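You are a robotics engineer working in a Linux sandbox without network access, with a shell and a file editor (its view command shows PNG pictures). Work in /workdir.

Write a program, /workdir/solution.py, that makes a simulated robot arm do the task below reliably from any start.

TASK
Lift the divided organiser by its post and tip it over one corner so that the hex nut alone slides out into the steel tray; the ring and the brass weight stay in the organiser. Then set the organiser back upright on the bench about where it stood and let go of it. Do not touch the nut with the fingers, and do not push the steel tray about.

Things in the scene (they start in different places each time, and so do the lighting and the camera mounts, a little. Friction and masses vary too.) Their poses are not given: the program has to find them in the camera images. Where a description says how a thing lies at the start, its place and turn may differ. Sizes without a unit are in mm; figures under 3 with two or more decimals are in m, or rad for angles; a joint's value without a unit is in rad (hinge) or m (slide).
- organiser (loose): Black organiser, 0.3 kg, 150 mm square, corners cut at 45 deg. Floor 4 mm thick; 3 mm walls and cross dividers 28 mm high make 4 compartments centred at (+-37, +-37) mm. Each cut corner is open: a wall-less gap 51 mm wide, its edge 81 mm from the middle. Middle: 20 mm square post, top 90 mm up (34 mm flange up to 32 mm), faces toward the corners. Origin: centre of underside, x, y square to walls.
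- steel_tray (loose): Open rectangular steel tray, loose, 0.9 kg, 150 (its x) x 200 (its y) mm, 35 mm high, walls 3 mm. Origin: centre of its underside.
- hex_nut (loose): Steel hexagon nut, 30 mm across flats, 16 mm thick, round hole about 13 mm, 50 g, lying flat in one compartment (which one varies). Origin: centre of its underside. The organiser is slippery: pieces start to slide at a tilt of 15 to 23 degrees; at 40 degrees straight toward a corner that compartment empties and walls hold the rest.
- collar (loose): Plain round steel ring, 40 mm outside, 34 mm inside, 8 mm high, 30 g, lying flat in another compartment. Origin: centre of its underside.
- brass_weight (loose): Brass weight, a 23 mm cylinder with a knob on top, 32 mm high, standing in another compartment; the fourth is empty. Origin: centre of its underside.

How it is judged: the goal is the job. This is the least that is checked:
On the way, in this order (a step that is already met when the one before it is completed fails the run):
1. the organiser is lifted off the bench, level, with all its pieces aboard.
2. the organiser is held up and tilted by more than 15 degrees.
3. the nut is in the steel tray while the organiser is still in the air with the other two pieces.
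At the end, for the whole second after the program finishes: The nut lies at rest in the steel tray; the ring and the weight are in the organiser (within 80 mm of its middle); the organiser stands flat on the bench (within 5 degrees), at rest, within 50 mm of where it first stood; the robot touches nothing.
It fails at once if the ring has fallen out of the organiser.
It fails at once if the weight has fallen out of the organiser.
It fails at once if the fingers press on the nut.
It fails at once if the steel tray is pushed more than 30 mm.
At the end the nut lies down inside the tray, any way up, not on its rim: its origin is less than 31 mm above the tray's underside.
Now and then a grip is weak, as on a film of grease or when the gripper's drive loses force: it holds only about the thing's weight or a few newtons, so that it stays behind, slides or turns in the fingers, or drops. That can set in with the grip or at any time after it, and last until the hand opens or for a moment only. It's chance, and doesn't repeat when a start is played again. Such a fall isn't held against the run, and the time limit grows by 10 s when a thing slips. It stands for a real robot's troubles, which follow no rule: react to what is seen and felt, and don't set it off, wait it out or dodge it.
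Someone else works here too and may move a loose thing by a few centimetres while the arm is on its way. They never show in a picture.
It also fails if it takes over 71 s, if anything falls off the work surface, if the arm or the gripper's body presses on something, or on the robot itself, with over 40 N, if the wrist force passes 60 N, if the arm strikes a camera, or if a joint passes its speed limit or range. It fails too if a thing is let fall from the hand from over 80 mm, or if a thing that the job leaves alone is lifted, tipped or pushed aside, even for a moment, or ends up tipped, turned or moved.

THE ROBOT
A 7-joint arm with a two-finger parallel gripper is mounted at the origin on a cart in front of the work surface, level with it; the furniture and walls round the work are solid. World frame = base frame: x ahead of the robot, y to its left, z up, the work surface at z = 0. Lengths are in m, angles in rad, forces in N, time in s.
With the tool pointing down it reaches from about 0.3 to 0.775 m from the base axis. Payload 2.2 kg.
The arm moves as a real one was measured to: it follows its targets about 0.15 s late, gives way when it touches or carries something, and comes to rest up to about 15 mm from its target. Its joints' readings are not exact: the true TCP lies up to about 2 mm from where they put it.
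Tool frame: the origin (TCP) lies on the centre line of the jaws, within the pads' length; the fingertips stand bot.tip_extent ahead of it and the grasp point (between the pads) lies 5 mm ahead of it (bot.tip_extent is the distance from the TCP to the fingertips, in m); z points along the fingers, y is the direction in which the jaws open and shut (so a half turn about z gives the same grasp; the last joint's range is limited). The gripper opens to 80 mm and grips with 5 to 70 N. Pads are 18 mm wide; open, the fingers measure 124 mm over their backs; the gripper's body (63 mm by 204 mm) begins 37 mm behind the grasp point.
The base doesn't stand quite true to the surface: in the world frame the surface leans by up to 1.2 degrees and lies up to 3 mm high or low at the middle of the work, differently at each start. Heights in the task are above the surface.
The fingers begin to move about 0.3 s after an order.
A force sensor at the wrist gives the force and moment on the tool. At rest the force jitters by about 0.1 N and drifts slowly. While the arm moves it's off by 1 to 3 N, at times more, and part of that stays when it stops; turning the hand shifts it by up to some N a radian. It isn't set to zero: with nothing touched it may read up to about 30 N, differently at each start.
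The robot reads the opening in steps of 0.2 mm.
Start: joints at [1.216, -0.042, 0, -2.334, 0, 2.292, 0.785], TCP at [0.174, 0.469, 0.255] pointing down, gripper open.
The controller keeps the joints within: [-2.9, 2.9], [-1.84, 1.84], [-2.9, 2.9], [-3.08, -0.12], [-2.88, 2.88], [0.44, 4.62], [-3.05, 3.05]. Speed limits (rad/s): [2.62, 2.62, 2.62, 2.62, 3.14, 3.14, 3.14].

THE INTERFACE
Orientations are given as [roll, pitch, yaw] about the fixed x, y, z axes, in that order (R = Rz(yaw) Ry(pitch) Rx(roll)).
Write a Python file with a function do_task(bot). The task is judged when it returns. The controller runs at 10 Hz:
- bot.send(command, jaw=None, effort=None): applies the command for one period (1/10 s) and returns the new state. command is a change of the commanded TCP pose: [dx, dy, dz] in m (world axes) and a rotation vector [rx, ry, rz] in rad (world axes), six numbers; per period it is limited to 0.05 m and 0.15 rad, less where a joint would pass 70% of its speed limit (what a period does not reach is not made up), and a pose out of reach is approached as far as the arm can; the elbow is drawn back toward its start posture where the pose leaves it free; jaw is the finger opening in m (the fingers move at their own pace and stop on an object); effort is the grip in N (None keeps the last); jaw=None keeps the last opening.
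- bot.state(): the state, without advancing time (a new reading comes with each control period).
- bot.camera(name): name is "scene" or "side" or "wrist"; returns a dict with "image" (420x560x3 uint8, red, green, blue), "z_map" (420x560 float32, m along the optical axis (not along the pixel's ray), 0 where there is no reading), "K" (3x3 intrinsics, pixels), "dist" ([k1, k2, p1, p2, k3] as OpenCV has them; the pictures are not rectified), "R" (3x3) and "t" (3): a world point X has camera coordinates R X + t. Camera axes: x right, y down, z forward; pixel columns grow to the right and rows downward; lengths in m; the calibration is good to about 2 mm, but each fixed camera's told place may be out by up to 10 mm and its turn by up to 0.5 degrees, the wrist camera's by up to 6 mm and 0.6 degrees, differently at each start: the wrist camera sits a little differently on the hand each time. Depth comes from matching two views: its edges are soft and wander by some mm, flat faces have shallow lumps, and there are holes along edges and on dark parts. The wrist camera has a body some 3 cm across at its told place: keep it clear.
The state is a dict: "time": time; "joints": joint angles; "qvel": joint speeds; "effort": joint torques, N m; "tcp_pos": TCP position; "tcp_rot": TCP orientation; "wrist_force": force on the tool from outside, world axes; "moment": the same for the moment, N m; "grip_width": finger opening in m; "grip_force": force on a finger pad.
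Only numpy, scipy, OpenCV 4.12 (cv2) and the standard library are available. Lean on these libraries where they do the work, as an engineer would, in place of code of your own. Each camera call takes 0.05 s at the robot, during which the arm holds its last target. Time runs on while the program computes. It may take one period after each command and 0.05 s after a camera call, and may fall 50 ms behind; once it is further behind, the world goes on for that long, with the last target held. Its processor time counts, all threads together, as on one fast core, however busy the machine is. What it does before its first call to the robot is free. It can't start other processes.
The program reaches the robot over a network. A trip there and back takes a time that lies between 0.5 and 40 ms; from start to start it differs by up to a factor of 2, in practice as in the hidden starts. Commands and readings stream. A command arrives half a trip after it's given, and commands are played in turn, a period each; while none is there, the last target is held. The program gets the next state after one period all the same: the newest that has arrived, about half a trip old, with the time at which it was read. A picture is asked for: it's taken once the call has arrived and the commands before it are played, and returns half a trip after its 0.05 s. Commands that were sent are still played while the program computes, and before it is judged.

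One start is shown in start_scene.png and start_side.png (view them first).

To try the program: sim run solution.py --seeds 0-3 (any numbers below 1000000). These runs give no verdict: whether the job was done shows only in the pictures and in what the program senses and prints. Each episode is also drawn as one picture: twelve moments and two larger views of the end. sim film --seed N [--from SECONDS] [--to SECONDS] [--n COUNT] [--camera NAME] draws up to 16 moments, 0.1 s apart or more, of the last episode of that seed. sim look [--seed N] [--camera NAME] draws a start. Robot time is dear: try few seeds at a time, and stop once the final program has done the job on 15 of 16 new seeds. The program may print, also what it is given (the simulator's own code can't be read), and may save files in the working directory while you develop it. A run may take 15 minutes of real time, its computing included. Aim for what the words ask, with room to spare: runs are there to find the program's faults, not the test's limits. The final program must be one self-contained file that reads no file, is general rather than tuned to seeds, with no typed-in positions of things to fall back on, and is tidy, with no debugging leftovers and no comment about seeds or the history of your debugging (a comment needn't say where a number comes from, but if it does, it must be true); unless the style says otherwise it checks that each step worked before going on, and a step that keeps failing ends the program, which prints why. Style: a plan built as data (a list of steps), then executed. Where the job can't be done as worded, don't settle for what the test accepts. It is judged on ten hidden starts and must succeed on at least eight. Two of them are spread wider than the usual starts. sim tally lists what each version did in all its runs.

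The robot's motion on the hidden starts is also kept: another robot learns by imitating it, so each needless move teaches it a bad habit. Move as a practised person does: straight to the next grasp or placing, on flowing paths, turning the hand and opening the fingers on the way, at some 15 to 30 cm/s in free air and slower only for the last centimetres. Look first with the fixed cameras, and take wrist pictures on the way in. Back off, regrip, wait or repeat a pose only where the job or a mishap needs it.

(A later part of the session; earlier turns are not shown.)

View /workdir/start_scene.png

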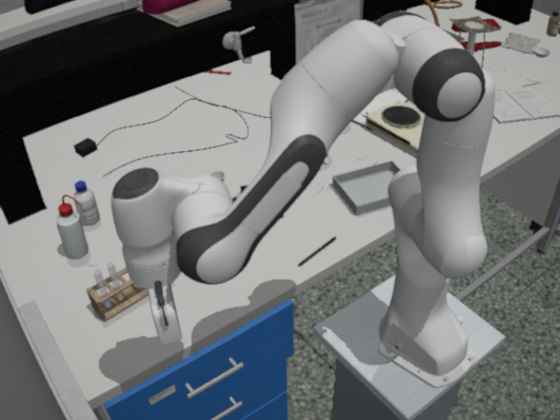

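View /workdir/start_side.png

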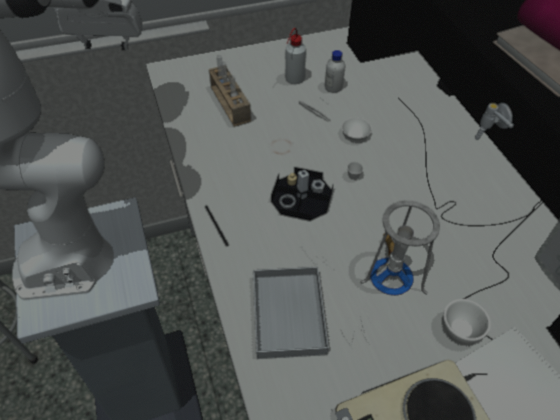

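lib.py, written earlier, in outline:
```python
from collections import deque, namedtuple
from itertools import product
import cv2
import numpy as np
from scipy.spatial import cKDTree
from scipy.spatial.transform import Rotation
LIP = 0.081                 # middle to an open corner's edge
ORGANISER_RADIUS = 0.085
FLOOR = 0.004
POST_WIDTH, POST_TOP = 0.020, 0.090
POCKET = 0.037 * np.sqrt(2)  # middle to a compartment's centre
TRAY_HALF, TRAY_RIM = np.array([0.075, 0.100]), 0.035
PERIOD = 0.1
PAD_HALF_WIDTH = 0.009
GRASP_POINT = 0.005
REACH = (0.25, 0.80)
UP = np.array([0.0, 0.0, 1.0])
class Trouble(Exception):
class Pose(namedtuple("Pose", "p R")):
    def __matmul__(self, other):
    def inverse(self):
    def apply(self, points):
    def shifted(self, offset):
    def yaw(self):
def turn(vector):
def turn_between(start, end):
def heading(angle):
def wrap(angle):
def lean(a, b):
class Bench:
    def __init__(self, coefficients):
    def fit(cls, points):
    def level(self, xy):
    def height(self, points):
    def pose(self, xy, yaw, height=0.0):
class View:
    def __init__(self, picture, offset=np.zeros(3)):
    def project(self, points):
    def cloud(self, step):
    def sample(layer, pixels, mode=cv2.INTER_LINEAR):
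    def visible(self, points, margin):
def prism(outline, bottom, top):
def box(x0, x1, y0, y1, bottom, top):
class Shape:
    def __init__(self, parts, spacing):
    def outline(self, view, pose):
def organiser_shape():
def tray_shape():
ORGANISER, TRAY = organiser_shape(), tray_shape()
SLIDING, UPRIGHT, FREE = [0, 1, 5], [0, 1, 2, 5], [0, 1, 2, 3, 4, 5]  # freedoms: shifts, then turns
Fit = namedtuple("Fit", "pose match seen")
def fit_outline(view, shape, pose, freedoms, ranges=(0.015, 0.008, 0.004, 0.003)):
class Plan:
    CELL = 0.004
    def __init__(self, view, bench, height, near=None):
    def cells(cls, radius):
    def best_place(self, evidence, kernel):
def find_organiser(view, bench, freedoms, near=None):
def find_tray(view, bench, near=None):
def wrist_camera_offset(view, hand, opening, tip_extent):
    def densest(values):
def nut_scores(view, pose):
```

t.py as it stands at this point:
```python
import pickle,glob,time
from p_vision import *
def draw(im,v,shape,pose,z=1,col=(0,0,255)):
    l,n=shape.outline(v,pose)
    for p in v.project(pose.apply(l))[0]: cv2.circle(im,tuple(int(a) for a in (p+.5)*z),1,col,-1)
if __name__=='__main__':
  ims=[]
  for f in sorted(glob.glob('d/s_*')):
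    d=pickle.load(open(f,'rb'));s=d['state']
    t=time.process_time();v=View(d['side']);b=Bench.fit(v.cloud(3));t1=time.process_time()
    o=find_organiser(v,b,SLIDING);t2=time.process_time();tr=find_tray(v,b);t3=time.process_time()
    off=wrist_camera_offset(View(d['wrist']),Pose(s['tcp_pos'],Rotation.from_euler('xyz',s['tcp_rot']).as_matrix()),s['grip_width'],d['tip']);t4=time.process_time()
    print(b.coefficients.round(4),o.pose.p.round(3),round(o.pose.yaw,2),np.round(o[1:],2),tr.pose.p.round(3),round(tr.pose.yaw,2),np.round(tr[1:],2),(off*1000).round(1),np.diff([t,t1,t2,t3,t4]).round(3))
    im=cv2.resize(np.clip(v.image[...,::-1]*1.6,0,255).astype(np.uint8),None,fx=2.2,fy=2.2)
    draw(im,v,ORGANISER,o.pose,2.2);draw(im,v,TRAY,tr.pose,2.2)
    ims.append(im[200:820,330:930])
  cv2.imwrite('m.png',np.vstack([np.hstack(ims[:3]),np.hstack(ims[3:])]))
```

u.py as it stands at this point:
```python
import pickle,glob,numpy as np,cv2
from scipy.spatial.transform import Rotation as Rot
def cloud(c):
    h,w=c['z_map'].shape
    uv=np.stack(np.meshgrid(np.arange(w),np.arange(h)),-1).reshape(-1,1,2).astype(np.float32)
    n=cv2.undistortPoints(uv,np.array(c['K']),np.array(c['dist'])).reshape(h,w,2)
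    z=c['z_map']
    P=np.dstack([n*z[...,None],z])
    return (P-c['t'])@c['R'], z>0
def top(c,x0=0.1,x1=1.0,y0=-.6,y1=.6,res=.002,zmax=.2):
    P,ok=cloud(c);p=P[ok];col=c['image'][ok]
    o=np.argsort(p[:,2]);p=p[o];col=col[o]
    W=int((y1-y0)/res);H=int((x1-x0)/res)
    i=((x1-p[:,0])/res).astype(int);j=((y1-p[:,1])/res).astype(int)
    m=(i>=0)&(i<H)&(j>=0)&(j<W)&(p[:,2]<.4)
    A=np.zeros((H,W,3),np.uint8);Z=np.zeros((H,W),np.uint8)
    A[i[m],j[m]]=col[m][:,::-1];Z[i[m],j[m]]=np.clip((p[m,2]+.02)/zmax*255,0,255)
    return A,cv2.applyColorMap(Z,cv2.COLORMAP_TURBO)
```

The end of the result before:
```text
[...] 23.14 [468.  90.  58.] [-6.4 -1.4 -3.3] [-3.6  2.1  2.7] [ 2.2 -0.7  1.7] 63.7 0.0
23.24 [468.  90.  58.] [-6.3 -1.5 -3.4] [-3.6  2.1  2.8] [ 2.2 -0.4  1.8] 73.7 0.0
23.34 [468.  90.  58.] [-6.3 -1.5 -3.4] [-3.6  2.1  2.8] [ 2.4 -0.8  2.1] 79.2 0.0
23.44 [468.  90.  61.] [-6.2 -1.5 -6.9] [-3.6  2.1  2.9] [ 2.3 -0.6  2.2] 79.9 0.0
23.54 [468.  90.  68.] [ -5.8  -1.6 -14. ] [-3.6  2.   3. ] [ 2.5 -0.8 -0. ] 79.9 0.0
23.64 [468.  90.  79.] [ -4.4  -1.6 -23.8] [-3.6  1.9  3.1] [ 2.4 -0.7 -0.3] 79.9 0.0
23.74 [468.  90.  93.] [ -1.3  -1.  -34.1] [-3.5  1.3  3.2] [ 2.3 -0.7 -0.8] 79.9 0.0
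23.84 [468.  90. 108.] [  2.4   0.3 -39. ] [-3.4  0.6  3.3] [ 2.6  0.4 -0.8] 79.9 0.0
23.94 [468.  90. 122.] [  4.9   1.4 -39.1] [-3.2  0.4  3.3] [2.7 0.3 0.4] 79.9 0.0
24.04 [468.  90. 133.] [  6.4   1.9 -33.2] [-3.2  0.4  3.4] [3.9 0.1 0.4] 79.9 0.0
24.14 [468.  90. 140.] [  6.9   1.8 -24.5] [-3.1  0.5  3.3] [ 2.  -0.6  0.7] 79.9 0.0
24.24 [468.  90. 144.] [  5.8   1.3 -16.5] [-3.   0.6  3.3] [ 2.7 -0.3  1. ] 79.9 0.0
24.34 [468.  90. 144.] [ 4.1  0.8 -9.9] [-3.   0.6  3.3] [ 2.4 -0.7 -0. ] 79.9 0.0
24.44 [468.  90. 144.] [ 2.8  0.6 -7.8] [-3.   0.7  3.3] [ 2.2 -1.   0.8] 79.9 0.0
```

```bash
cd /workdir; rm d/p_0.pkl; cat > t3.py <<'E'
import pickle,time
from lib import *
from t import draw
from u import cloud
np.set_printoptions(suppress=True,linewidth=200,precision=3)
D=pickle.load(open('d/q0.pkl','rb'));P=D['pics']
hp=lambda s:Pose(s['tcp_pos'],Rotation.from_euler('xyz',s['tcp_rot']).as_matrix())
v=View(P[0][2]);b=Bench.fit(v.cloud(3));o=find_organiser(v,b,SLIDING).pose
off=wrist_camera_offset(View(P[1][2]),hp(P[1][1]),.0805,.0136)
mount=hp(P[1][1]).inverse()@Pose(View(P[1][2]).centre,View(P[1][2]).R.T);print(mount)
ims=[];held=None
for n,s,c in P[2:]:
    if n!='wrist':continue
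    v0=View(c);h=Pose(v0.centre,v0.R.T)@mount.inverse()
    v=View(c,h.R@off);t=time.process_time()
    if s['time']<7.6: f=find_organiser(v,b,UPRIGHT,o.p);f6=fit_outline(v,ORGANISER,f.pose,FREE,(.004,.003));held=h.inverse()@f.pose
    else: f=f6=fit_outline(v,ORGANISER,h@held,FREE,(.008,.004,.003))
    t=time.process_time()-t;r=h.inverse()@f6.pose
    print('%.1f'%s['time'],(h.p-s['tcp_pos'])*1e3,f.pose.p*1e3,'%.1f m%.2f s%.2f'%(np.degrees(f.pose.yaw),f.match,f.seen),nut_scores(v,f.pose),'|',r.p*1e3,np.degrees(r.R[:2,2]),'%.2f %.3f'%(f6.match,t))
    if round(s['time'],1) in(2.2,2.9,4.1,5.3,8.8,13.8):
        im=np.clip(255*(v.image[...,::-1]/255)**.6,0,255).astype(np.uint8).copy();draw(im,v,ORGANISER,f.pose)
        W,ok=cloud(c);z=f.pose.inverse().apply(W+h.R@off)[...,2]
        Z=cv2.applyColorMap(np.clip((z+.01)/.06*255,0,255).astype(np.uint8),cv2.COLORMAP_TURBO);Z[~ok]=0
        ims.append(np.vstack([im,Z]))
cv2.imwrite('m.png',np.vstack([np.hstack(ims[:3]),np.hstack(ims[3:])]))
cv2.imwrite('w.png',np.hstack([c['image'][...,::-1] for n,s,c in P if n!='wrist' and s['time']>8]))
for _,s in D['log'][::8]: print(round(s['time'],1),s['joints'],s['moment'])
E
OMP_NUM_THREADS=1 python3 t3.py
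```

View /workdir/m.png

View /workdir/w.png

```text
Pose(p=array([ 0.081,  0.023, -0.079]), R=array([[ 0.   , -0.929, -0.37 ],
       [ 1.   ,  0.   ,  0.   ],
       [-0.   , -0.37 ,  0.929]]))
0.7 [-5.106  4.772  2.476] [471.906  96.669 -16.01 ] 0.0 m0.00 s0.00 [0. 0. 0. 0.] | [-230.676  405.842  268.475] [-0.963 -1.243] 0.00 0.008
1.1 [-8.493 10.076  2.412] [463.906 112.669 -16.218] 0.0 m0.00 s0.00 [0. 0. 0. 0.] | [-114.524  369.652  255.724] [-2.487 -1.157] 0.00 0.008
1.4 [-9.476 11.525  2.922] [471.906 100.669 -16.017] 0.0 m0.00 s0.56 [0. 0. 0. 0.] | [-12.569 329.637 240.83 ] [-2.354 -0.759] 0.00 0.009
1.8 [-7.768 10.081  1.969] [470.384  85.696  -3.364] 59.2 m1.00 s0.93 [0.006 0.066 0.    0.   ] | [ 48.417 265.11  212.795] [-0.359 -2.282] 1.00 0.030
2.2 [-7.292  9.794  1.734] [469.694  87.064  -4.234] 58.9 m1.00 s0.98 [0.42  0.093 0.156 0.   ] | [ 83.543 177.963 205.519] [-1.45  -1.178] 1.00 0.031
2.5 [-8.635 11.593  2.008] [469.59   88.59   -4.099] 58.8 m1.00 s1.00 [0.395 0.047 0.166 0.044] | [ 79.133  93.724 191.506] [-1.551 -0.108] 0.99 0.031
2.9 [-6.97   9.202  1.754] [472.78   88.593  -9.75 ] 13.4 m0.38 s0.97 [0.165 0.051 0.037 0.127] | [ 40.253  29.701 187.078] [-1.431 -4.818] 0.41 0.031
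3.3 [-1.731  1.696  0.632] [469.589  89.757  -4.336] 58.9 m1.00 s1.00 [0.24  0.028 0.078 0.256] | [ -0.987   4.588 168.925] [0.652 0.863] 1.00 0.032
3.6 [ 0.016 -0.118  0.059] [469.571  89.789  -4.378] 58.9 m1.00 s1.00 [0.265 0.017 0.078 0.258] | [ -3.88    4.951 167.186] [0.446 0.885] 1.00 0.031
4.0 [ 0.011 -0.138  0.042] [469.61   89.755  -4.3  ] 58.8 m0.98 s1.00 [0.267 0.013 0.077 0.252] | [ -3.698   5.223 166.927] [0.29 0.86] 0.99 0.032
4.1 [-0.    -0.075  0.035] [469.591  89.795  -4.31 ] 58.9 m0.99 s1.00 [0.267 0.014 0.078 0.251] | [ -3.563   5.43  166.931] [0.318 0.81 ] 0.99 0.035
4.6 [-0.057  0.213  2.324] [469.542  89.801  -4.336] 58.9 m0.99 s1.00 [0.267 0.012 0.078 0.249] | [ -3.233   5.195 164.579] [0.231 0.844] 1.00 0.033
5.0 [0.685 0.186 6.576] [469.535  90.386  -4.163] 58.9 m1.00 s1.00 [0.257 0.009 0.081 0.253] | [ -3.383   2.314 137.225] [0.344 1.438] 1.00 0.031
5.3 [0.446 0.141 4.848] [469.469  90.928  -3.958] 58.9 m1.00 s0.92 [0.243 0.01  0.086 0.244] | [ -2.337   0.168 104.179] [0.86 1.55] 1.00 0.034
5.5 [0.367 0.341 3.837] [469.485  91.261  -3.92 ] 58.9 m1.00 s0.84 [0.229 0.016 0.087 0.24 ] | [-1.279 -1.722 87.537] [1.088 1.547] 0.96 0.034
6.0 [ 0.02  -0.014  0.435] [469.439  91.435  -4.212] 59.1 m0.95 s0.84 [0.215 0.019 0.092 0.225] | [-0.068 -2.319 68.751] [-0.523  1.121] 0.90 0.034
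7.5 [-0.046 -0.032 -0.006] [469.7    91.561  -4.252] 58.9 m0.95 s0.89 [0.214 0.    0.093 0.229] | [ 0.772 -0.805 68.306] [-1.106  0.686] 0.96 0.034
8.8 [0.273 0.009 0.205] [473.95   90.761  52.327] 60.1 m0.94 s0.89 [0.213 0.    0.095 0.219] | [ 0.867 -0.705 68.397] [-1.137  0.538] 0.94 0.007
9.1 [-0.045  0.206  0.013] [473.606  90.715  52.035] 60.1 m0.94 s0.89 [0.212 0.    0.095 0.223] | [ 0.909 -0.74  68.433] [-1.19   0.478] 0.94 0.007
9.5 [-0.181  4.536  0.314] [473.93   75.53   50.756] 50.3 m0.94 s0.88 [0.213 0.    0.095 0.217] | [ 0.836 -0.728 68.434] [-1.097  0.515] 0.94 0.007
10.0 [ 0.032  5.425 -0.01 ] [473.885  40.822  50.088] 28.3 m0.96 s0.89 [0.217 0.    0.095 0.213] | [ 0.75  -0.701 68.381] [-1.018  0.552] 0.96 0.007
10.5 [ 0.056  4.812 -0.022] [473.455   7.213  49.512] 5.7 m1.00 s0.87 [0.219 0.    0.086 0.202] | [ 0.278 -1.357 69.095] [1.41  0.402] 1.00 0.007
10.9 [ 0.347  4.667 -0.01 ] [470.476 -27.287  50.482] -17.1 m0.96 s0.89 [0.222 0.021 0.094 0.202] | [ 0.792 -0.679 68.347] [-1.159  0.592] 0.96 0.006
11.4 [ 1.016  6.576 -0.421] [466.42  -59.825  50.942] -40.0 m0.97 s0.89 [0.247 0.023 0.103 0.218] | [ 0.797 -0.692 68.344] [-1.156  0.592] 0.97 0.006
11.9 [1.434 3.202 0.419] [453.872 -86.437  53.848] -61.3 m0.95 s0.88 [0.253 0.022 0.102 0.192] | [ 0.75  -0.78  68.471] [-0.795  0.607] 0.95 0.006
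12.7 [-0.041  0.194  0.244] [ 459.073 -116.293   53.205] -85.1 m0.95 s0.88 [0.258 0.02  0.096 0.217] | [ 0.848 -0.782 68.467] [-1.011  0.595] 0.95 0.006
12.9 [ 0.163  0.396 -0.469] [ 458.65  -118.188   53.834] -85.4 m0.93 s0.88 [0.257 0.016 0.095 0.216] | [ 0.842 -0.779 68.462] [-1.023  0.614] 0.93 0.006
13.2 [ 0.35   1.321 -0.199] [ 457.619 -119.523   56.397] -86.2 m0.97 s0.89 [0.254 0.016 0.094 0.192] | [ 0.877 -0.753 68.428] [-1.131  0.607] 0.97 0.007
13.5 [0.349 1.349 0.337] [ 455.127 -126.171   59.014] -87.4 m0.95 s0.89 [0.231 0.018 0.094 0.156] | [ 0.818 -0.722 68.287] [-1.329  0.761] 0.95 0.007
13.8 [0.024 0.703 0.704] [ 454.463 -127.414   57.491] -87.5 m0.97 s0.88 [0.233 0.    0.102 0.09 ] | [ 0.767 -0.89  68.525] [-0.776  0.625] 0.97 0.006
14.0 [-0.009  1.018  0.943] [ 454.713 -129.137   54.802] -87.6 m1.00 s0.86 [0.232 0.    0.087 0.058] | [ 0.413 -1.325 69.083] [0.89 0.65] 1.00 0.007
14.3 [-0.094  1.181  0.758] [ 454.321 -131.2     53.786] -87.8 m0.88 s0.88 [0.25  0.    0.138 0.092] | [ 0.818 -0.636 67.858] [-1.899  1.207] 0.88 0.006
14.6 [-0.45   0.864 -0.048] [ 455.602 -134.397   53.487] -88.2 m0.99 s0.87 [0.003 0.001 0.094 0.101] | [ 0.722 -1.006 68.846] [0.037 0.463] 0.99 0.006
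0.4 [ 1.216 -0.039  0.    -2.334 -0.     2.293  0.785] [ 0.012 -0.021 -0.009]
1.4 [ 1.055 -0.122 -0.114 -2.512 -0.016  2.365  0.997] [0.128 0.058 0.006]
2.4 [ 0.744 -0.103 -0.258 -2.601 -0.043  2.501  1.284] [0.085 0.014 0.011]
3.4 [ 0.524  0.096 -0.323 -2.46   0.023  2.558  1.49 ] [ 0.009 -0.047  0.   ]
4.5 [ 0.452  0.1   -0.248 -2.458  0.023  2.561  1.5  ] [ 0.042 -0.025  0.013]
5.6 [ 0.361  0.317 -0.15  -2.466  0.069  2.778  1.49 ] [ 0.052 -0.024  0.003]
6.5 [ 0.325  0.339 -0.115 -2.465  0.07   2.805  1.488] [ 0.036 -0.037  0.018]
7.3 [ 0.301  0.339 -0.093 -2.465  0.068  2.806  1.488] [ 0.201 -0.084 -0.005]
8.1 [ 0.285  0.303 -0.083 -2.463  0.045  2.795  1.488] [ 0.025 -0.037  0.019]
9.2 [ 0.269  0.183 -0.077 -2.49   0.024  2.699  1.5  ] [-0.004  0.008  0.014]
10.1 [ 0.226  0.177 -0.155 -2.507  0.024  2.699  2.06 ] [-0.122 -0.021 -0.003]
11.0 [ 0.166  0.175 -0.231 -2.509  0.026  2.688  2.712] [-0.119 -0.032  0.005]
12.0 [ 0.826  0.289 -0.976 -2.495  0.484  2.595  3.011] [-0.264  0.043  0.014]
13.0 [ 1.026  0.552 -1.212 -2.415  0.84   2.417  3.028] [-0.052 -0.068 -0.003]
14.1 [ 0.69   0.529 -1.08  -2.291  0.918  2.139  2.852] [-0.842 -0.086 -0.014]
15.2 [ 0.162  0.516 -0.741 -2.11   0.913  1.861  2.76 ] [-1.595 -0.001 -0.059]
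16.3 [-0.047  0.457 -0.522 -2.097  0.82   1.887  2.78 ] [-1.688 -0.04  -0.043]
17.4 [ 0.571  0.33  -0.877 -2.359  0.677  2.332  3.031] [-0.562 -0.165 -0.036]
18.3 [ 0.916  0.378 -1.017 -2.422  0.547  2.463  2.768] [ 0.112 -0.271 -0.012]
19.2 [ 0.721  0.246 -0.691 -2.456  0.232  2.543  2.343] [ 0.209 -0.293  0.003]
20.2 [ 0.573  0.213 -0.413 -2.461  0.053  2.592  1.828] [ 0.327 -0.212  0.011]
21.0 [ 0.471  0.272 -0.256 -2.476  0.002  2.699  1.526] [ 0.177 -0.152  0.018]
21.8 [ 0.405  0.326 -0.193 -2.473  0.002  2.775  1.517] [0.599 0.432 0.17 ]
22.6 [ 0.376  0.327 -0.168 -2.473 -0.005  2.782  1.517] [0.609 0.23  0.107]
23.4 [ 0.36   0.362 -0.15  -2.463 -0.022  2.795  1.517] [ 0.127 -0.001  0.014]
24.2 [ 0.35   0.18  -0.148 -2.462 -0.061  2.642  1.527] [ 0.094 -0.031 -0.004]
```

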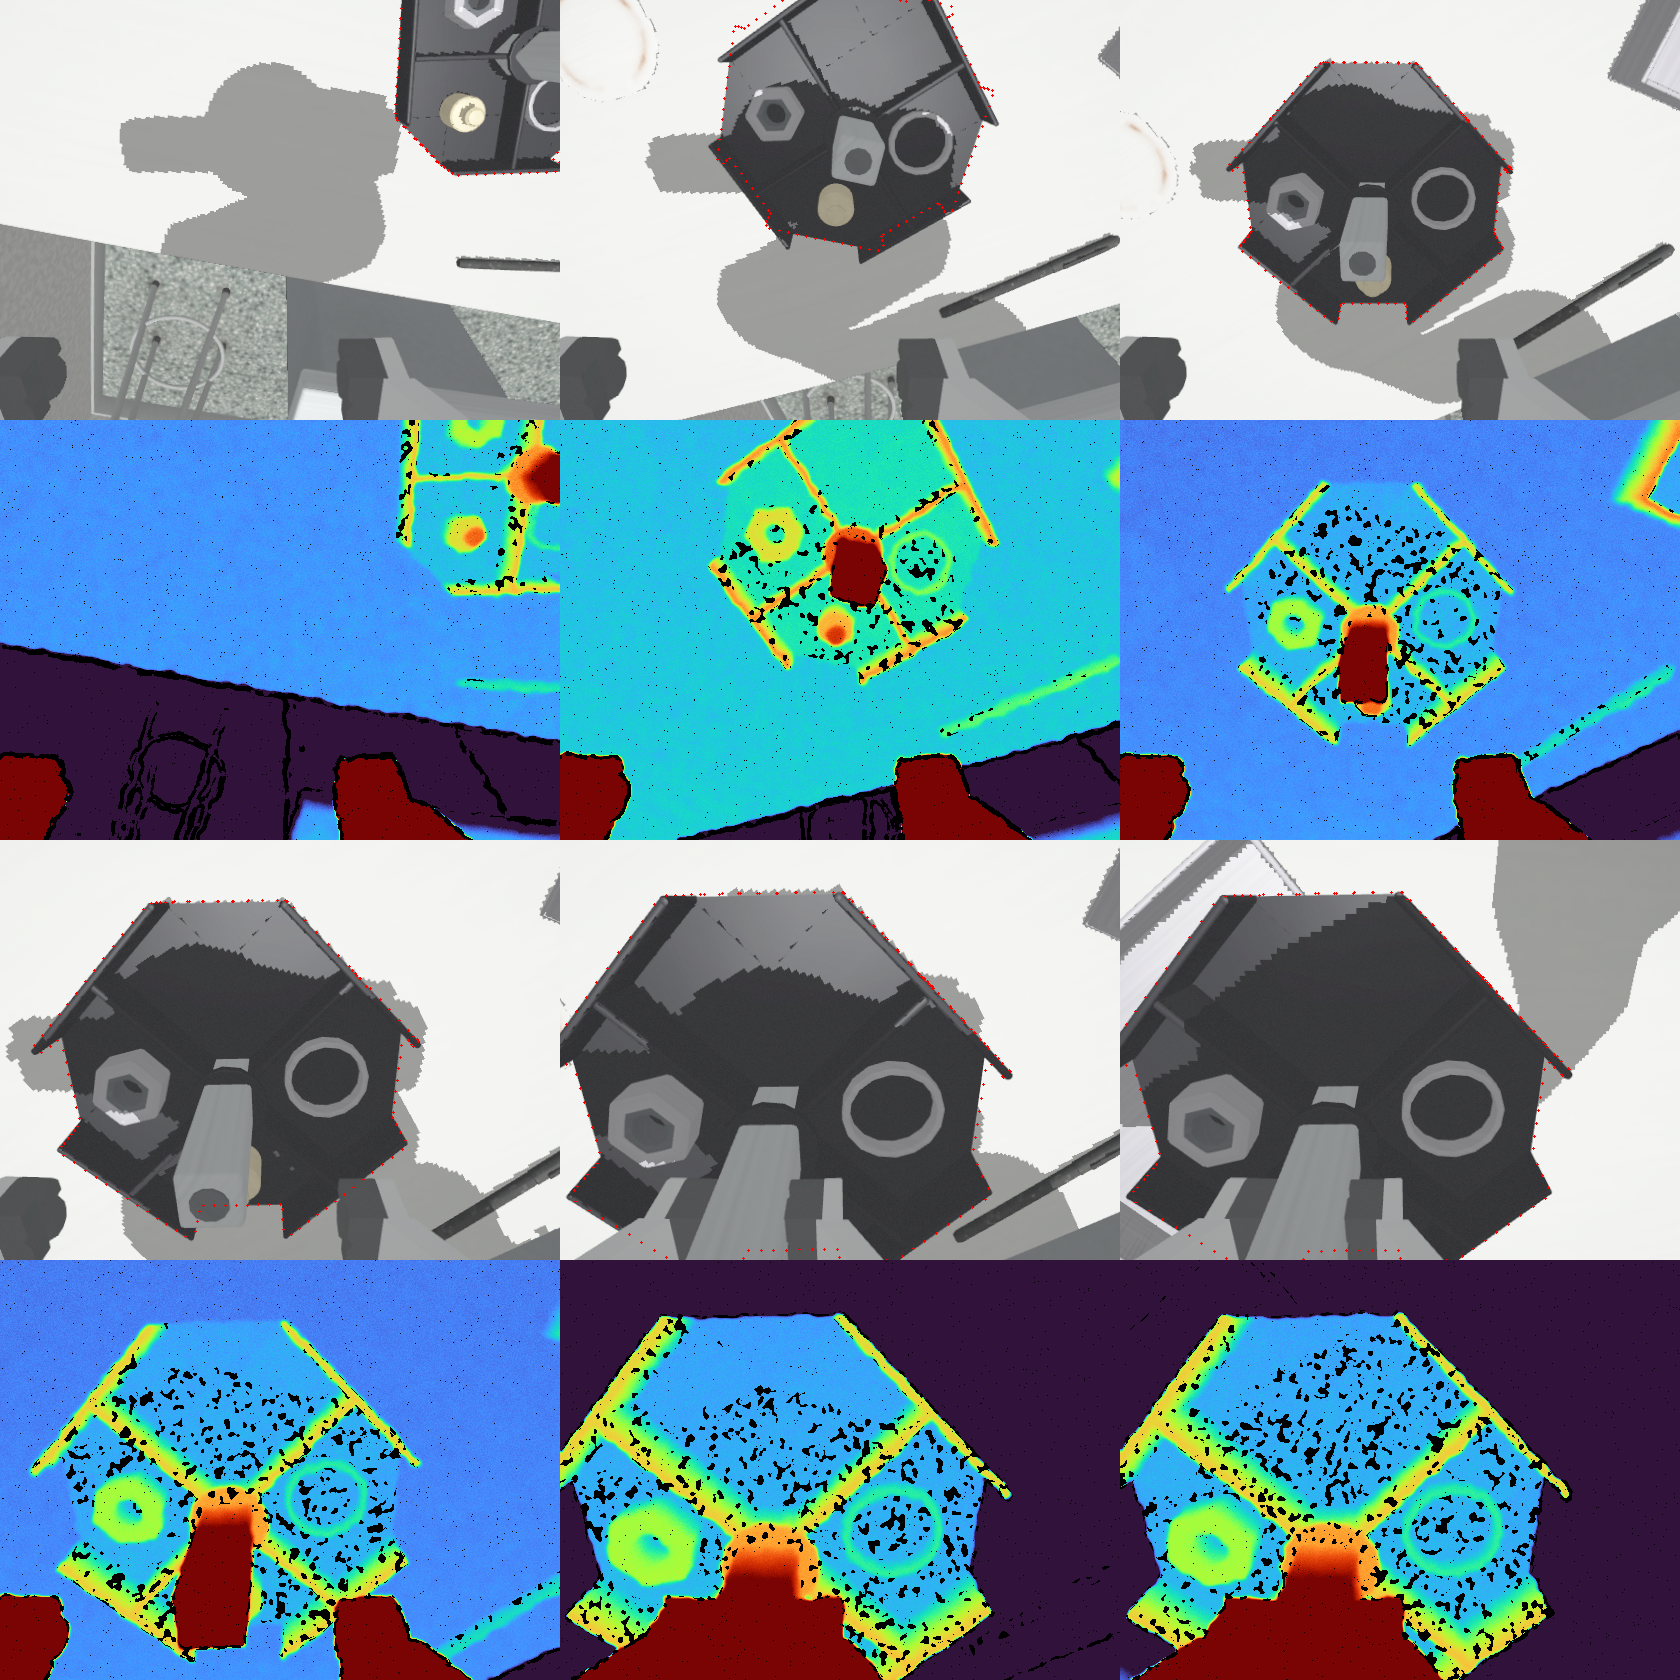

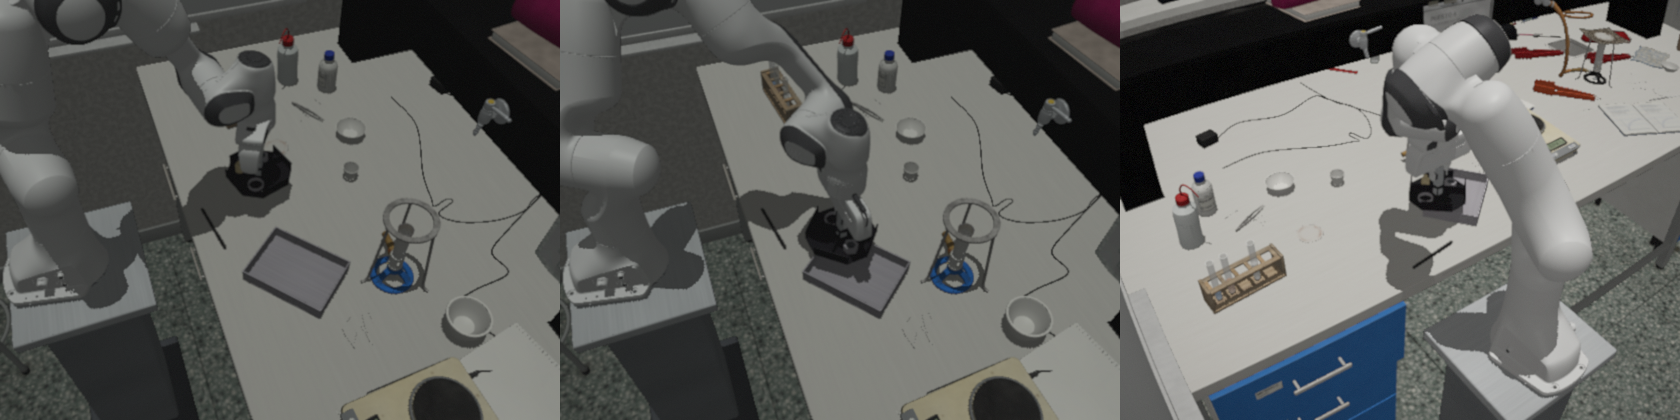

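```bash
cd /workdir; cat > ik.py <<'E'
import pickle
from lib import *
np.set_printoptions(suppress=True,linewidth=200,precision=2)
DH=[(0,.333,0),(0,0,-1),(0,.316,1),(.0825,0,1),(-.0825,.384,-1),(0,0,1),(.088,0,1)]
def fk(q,L=.2104):
    T=Pose(np.zeros(3),np.eye(3));ax=[];pp=[]
    for (a,d,al),t in zip(DH,q):
        T=T@Pose(np.array([a,0,0]),turn([al*np.pi/2,0,0]))@Pose(UP*d,turn(UP*t));ax.append(T.R[:,2]);pp.append(T.p)
    T=T@Pose(UP*L,turn(-UP*np.pi/4));ax=np.array(ax)
    return T,np.r_[np.cross(ax,T.p-np.array(pp)).T,ax.T]
q0=np.array([1.216,-.042,0,-2.334,0,2.292,.785])
DOWN=np.diag([1.,-1,-1])
def follow(q,poses,k=.05):
    Q=[]
    for g in poses:
        for i in range(3):
            T,J=fk(q);Ji=np.linalg.pinv(J)
            q=q+Ji@np.r_[g.p-T.p,turn_between(T.R,g.R)]+(k*(np.eye(7)-Ji@J)@(q0-q) if i==0 else 0)
        Q.append(q)
    return np.array(Q)
if __name__=='__main__':
    D=pickle.load(open('d/q0.pkl','rb'));log=D['log']
    print(fk(log[50][1]['joints'])[0].p*1e3,log[50][1]['tcp_pos']*1e3)
    for k in(.02,.05,.1,.2):
        Q=follow(q0,[Pose(*l[0]) for l in log[:88]],k);print(k,Q[[24,32,48,64,87],2],np.array([log[i][1]['joints'][2] for i in(24,32,48,64,87)]))
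    t=np.array([s['time'] for _,s in log]);ref=np.array([r[0] for r,_ in log]);m=np.array([s['tcp_pos'] for _,s in log])
    for tau in(.08,.1,.12,.14,.16,.18,.2):
      for lead in(0,.5,1):
        x=ref[0].copy();E=[]
        for i in range(1,len(t)):
            x+=(ref[i-1]-x)*(1-np.exp(-max(t[i]-t[i-1]-.1,0)/tau))
            x+=(ref[i-1]+lead*(ref[i]-ref[i-1])-x)*(1-np.exp(-.1/tau));E.append(m[i]-x)
        E=np.array(E);print(tau,lead,np.diff(E[:58],axis=0).std(0)*1e3,E[:58].std(0)*1e3,E[82:105].std(0)*1e3)
    for r in(.36,.45,.58):
      print('r',r)
      for al in range(-150,151,30):
        a=np.radians(al);G=Pose(UP*.064,DOWN)
        def pour(th):
            R=turn(np.cross(UP,heading(a))*th)@turn(UP*a)
            return Pose(np.array([r,0,.055-.03*min(th/.45,1)])-R@[LIP,0,0],R)@Pose(UP*.064,turn(-UP*a)@DOWN)
        q=follow(np.array([0,0,0,-2.4,0,2.4,.785]),[pour(0)]*10,0)[-1]
        Q=follow(q,[pour(th) for th in np.radians(np.linspace(0,46,20))],0)
        print(al,Q[0],Q[-1],abs(np.diff(Q,axis=0)).max()*10)
    v=View(D['pics'][0][2]);b=Bench.fit(v.cloud(3));p=v.cloud(1);h=b.height(p)
    for c in([.66,-.2],[.42,.42],[.66,.55]):
        m=(np.linalg.norm(p[:,:2]-c,axis=1)<.17)&(h>.06)&(h<.4);print(np.percentile(np.c_[p[m,:2],h[m]],[.5,50,99.5],axis=0).round(3).tolist())
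E
python3 ik.py
```

```text
[468.04  91.15  59.52] [468.01  91.21  64.32]
0.02 [-0.46 -0.46 -0.37 -0.5  -0.84] [-0.32 -0.25 -0.12 -0.08 -0.22]
0.05 [-0.47 -0.49 -0.41 -0.55 -0.88] [-0.32 -0.25 -0.12 -0.08 -0.22]
0.1 [-0.49 -0.51 -0.43 -0.57 -0.89] [-0.32 -0.25 -0.12 -0.08 -0.22]
0.2 [-0.52 -0.53 -0.44 -0.57 -0.9 ] [-0.32 -0.25 -0.12 -0.08 -0.22]
0.08 0 [2.94 3.82 1.55] [2.9  3.5  2.21] [5.49 3.46 1.9 ]
0.08 0.5 [3.44 4.46 1.89] [3.73 6.43 3.16] [5.5  3.03 1.9 ]
0.08 1 [4.01 5.19 2.3 ] [ 6.33 10.01  4.48] [5.51 3.23 1.93]
0.1 0 [2.7  3.5  1.42] [3.16 3.18 2.06] [5.49 3.59 1.9 ]
0.1 0.5 [3.2  4.15 1.74] [3.09 5.44 2.81] [5.5  3.04 1.9 ]
0.1 1 [3.77 4.89 2.15] [5.37 8.81 4.03] [5.51 3.06 1.92]
0.12 0 [2.56 3.3  1.35] [3.7  3.34 2.02] [5.49 3.79 1.9 ]
0.12 0.5 [3.02 3.92 1.63] [2.7  4.6  2.51] [5.5  3.12 1.9 ]
0.12 1 [3.57 4.63 2.01] [4.45 7.65 3.6 ] [5.5  2.96 1.91]
0.14 0 [2.49 3.19 1.32] [4.41 3.94 2.09] [5.49 4.04 1.91]
0.14 0.5 [2.89 3.75 1.56] [2.68 4.03 2.29] [5.5  3.27 1.9 ]
0.14 1 [3.39 4.4  1.89] [3.64 6.59 3.21] [5.5  2.94 1.9 ]
0.16 0 [2.47 3.15 1.32] [5.22 4.81 2.25] [5.49 4.32 1.91]
0.16 0.5 [2.81 3.63 1.51] [3.04 3.86 2.16] [5.5  3.48 1.9 ]
0.16 1 [3.26 4.23 1.8 ] [3.   5.67 2.88] [5.5  2.99 1.9 ]
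0.18 0 [2.48 3.15 1.35] [6.09 5.84 2.49] [5.49 4.61 1.92]
0.18 0.5 [2.76 3.56 1.48] [3.66 4.13 2.15] [5.49 3.72 1.9 ]
0.18 1 [3.15 4.09 1.73] [2.67 4.98 2.61] [5.5  3.11 1.9 ]
0.2 0 [2.52 3.18 1.39] [6.98 6.95 2.77] [5.49 4.92 1.92]
0.2 0.5 [2.74 3.53 1.48] [4.44 4.75 2.23] [5.49 3.99 1.9 ]
0.2 1 [3.08 3.98 1.68] [2.74 4.6  2.43] [5.5  3.28 1.9 ]
r 0.36
-150 [ 0.05  0.08  0.05 -2.63 -0.01  2.7   0.89] [-0.14 -0.11  0.1  -2.87  2.23  2.62 -1.4 ] 2.5933449984007417
-120 [ 0.08  0.02  0.09 -2.71 -0.    2.73  0.96] [-0.05 -0.07 -0.14 -2.82  1.5   2.4  -0.77] 1.4733094202126074
-90 [ 0.11 -0.07  0.11 -2.83  0.02  2.76  0.99] [ 0.01  0.05 -0.28 -2.67  0.99  2.15 -0.29] 1.10145709513626
-60 [ 0.13 -0.18  0.1  -2.96  0.05  2.78  0.97] [ 0.07  0.16 -0.3  -2.49  0.64  1.93  0.09] 0.8928889797114836
-30 [ 0.1  -0.28  0.05 -3.06  0.04  2.78  0.9 ] [ 0.06  0.24 -0.19 -2.35  0.32  1.81  0.43] 0.5594169428420592
0 [ 0.   -0.33  0.   -3.1   0.    2.78  0.79] [ 0.    0.27  0.   -2.3   0.    1.77  0.79] 0.5933872989900069
30 [-0.1  -0.28 -0.05 -3.06 -0.04  2.78  0.67] [-0.06  0.24  0.19 -2.35 -0.32  1.81  1.14] 0.5594169428420592
60 [-0.13 -0.18 -0.1  -2.96 -0.05  2.78  0.6 ] [-0.07  0.16  0.3  -2.49 -0.64  1.93  1.49] 0.8928889797114825
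90 [-0.11 -0.07 -0.11 -2.83 -0.02  2.76  0.58] [-0.01  0.05  0.28 -2.67 -0.99  2.15  1.86] 1.10145709513626
120 [-0.08  0.02 -0.09 -2.71  0.    2.73  0.61] [ 0.05 -0.07  0.14 -2.82 -1.5   2.4   2.34] 1.4733094202125958
150 [-0.05  0.08 -0.05 -2.63  0.01  2.7   0.69] [ 0.14 -0.11 -0.1  -2.87 -2.23  2.62  2.97] 2.5933449984007484
r 0.45
-150 [ 0.04  0.27  0.03 -2.33 -0.02  2.6   0.88] [-1.5   1.15  1.44 -2.75  0.75  3.79 -0.56] 2.7954153585967587
-120 [ 0.08  0.22  0.06 -2.42 -0.03  2.63  0.95] [-0.5   0.14  0.35 -2.57  1.45  2.45 -0.66] 1.1861993845504815
-90 [ 0.09  0.13  0.08 -2.54 -0.02  2.68  0.98] [-0.35  0.23  0.12 -2.41  0.95  2.15 -0.18] 0.9244722479344358
-60 [ 0.08  0.04  0.09 -2.68 -0.01  2.72  0.96] [-0.22  0.35  0.01 -2.2   0.6   1.88  0.2 ] 0.906834099744801
-30 [ 0.05 -0.04  0.05 -2.79  0.01  2.75  0.89] [-0.1   0.44 -0.02 -2.03  0.3   1.7   0.51] 0.5853500775934073
0 [ 0.   -0.07  0.   -2.83  0.    2.76  0.79] [ 0.    0.48  0.   -1.96  0.    1.63  0.79] 0.6439025210091209
30 [-0.05 -0.04 -0.05 -2.79 -0.01  2.75  0.68] [ 0.1   0.44  0.02 -2.03 -0.3   1.7   1.06] 0.5853500775934117
60 [-0.08  0.04 -0.09 -2.68  0.01  2.72  0.61] [ 0.22  0.35 -0.01 -2.2  -0.6   1.88  1.37] 0.9068340997448021
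90 [-0.09  0.13 -0.08 -2.54  0.02  2.68  0.59] [ 0.35  0.23 -0.12 -2.41 -0.95  2.15  1.75] 0.9244722479344347
120 [-0.08  0.22 -0.06 -2.42  0.03  2.63  0.62] [ 0.5   0.14 -0.35 -2.57 -1.45  2.45  2.24] 1.186199384550486
150 [-0.04  0.27 -0.03 -2.33  0.02  2.6   0.7 ] [ 1.5   1.15 -1.44 -2.75 -0.75  3.79  2.13] 2.795415358596755
r 0.58
-150 [ 0.04  0.57  0.02 -1.82 -0.02  2.39  0.86] [-1.11  0.83  1.1  -2.42  0.32  3.47  0.05] 1.0755041007226473
-120 [ 0.07  0.51  0.04 -1.93 -0.03  2.44  0.92] [-0.85  0.53  0.78 -2.2   1.03  2.68 -0.33] 0.7796303175128196
-90 [ 0.08  0.42  0.06 -2.09 -0.04  2.5   0.95] [-0.54  0.54  0.39 -1.99  0.74  2.17  0.07] 0.5844700241193679
-60 [ 0.07  0.32  0.05 -2.25 -0.03  2.57  0.94] [-0.35  0.66  0.21 -1.69  0.48  1.77  0.4 ] 0.5893662723358495
-30 [ 0.04  0.25  0.03 -2.36 -0.02  2.61  0.88] [-0.18  0.8   0.1  -1.42  0.24  1.47  0.63] 0.7074564128230398
0 [ 0.    0.22  0.   -2.4   0.    2.63  0.79] [ 0.    0.86 -0.   -1.29  0.    1.34  0.79] 0.8849904606983205
30 [-0.04  0.25 -0.03 -2.36  0.02  2.61  0.69] [ 0.18  0.8  -0.1  -1.42 -0.24  1.47  0.94] 0.7074564128230221
60 [-0.07  0.32 -0.05 -2.25  0.03  2.57  0.63] [ 0.35  0.66 -0.21 -1.69 -0.48  1.77  1.17] 0.5893662723358506
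90 [-0.08  0.42 -0.06 -2.09  0.04  2.5   0.62] [ 0.54  0.54 -0.39 -1.99 -0.74  2.17  1.5 ] 0.5844700241193679
120 [-0.07  0.51 -0.04 -1.93  0.03  2.44  0.65] [ 0.85  0.53 -0.78 -2.2  -1.03  2.68  1.9 ] 0.7796303175128205
150 [-0.04  0.57 -0.02 -1.82  0.02  2.39  0.71] [ 1.11  0.83 -1.1  -2.42 -0.32  3.47  1.52] 1.0755041007226518
[[0.65, -0.304, 0.061], [0.689, -0.267, 0.165], [0.812, -0.141, 0.194]]
[[0.251, 0.335, 0.06], [0.477, 0.437, 0.082], [0.52, 0.559, 0.389]]
[[0.5, 0.464, 0.061], [0.698, 0.604, 0.127], [0.771, 0.719, 0.171]]
```

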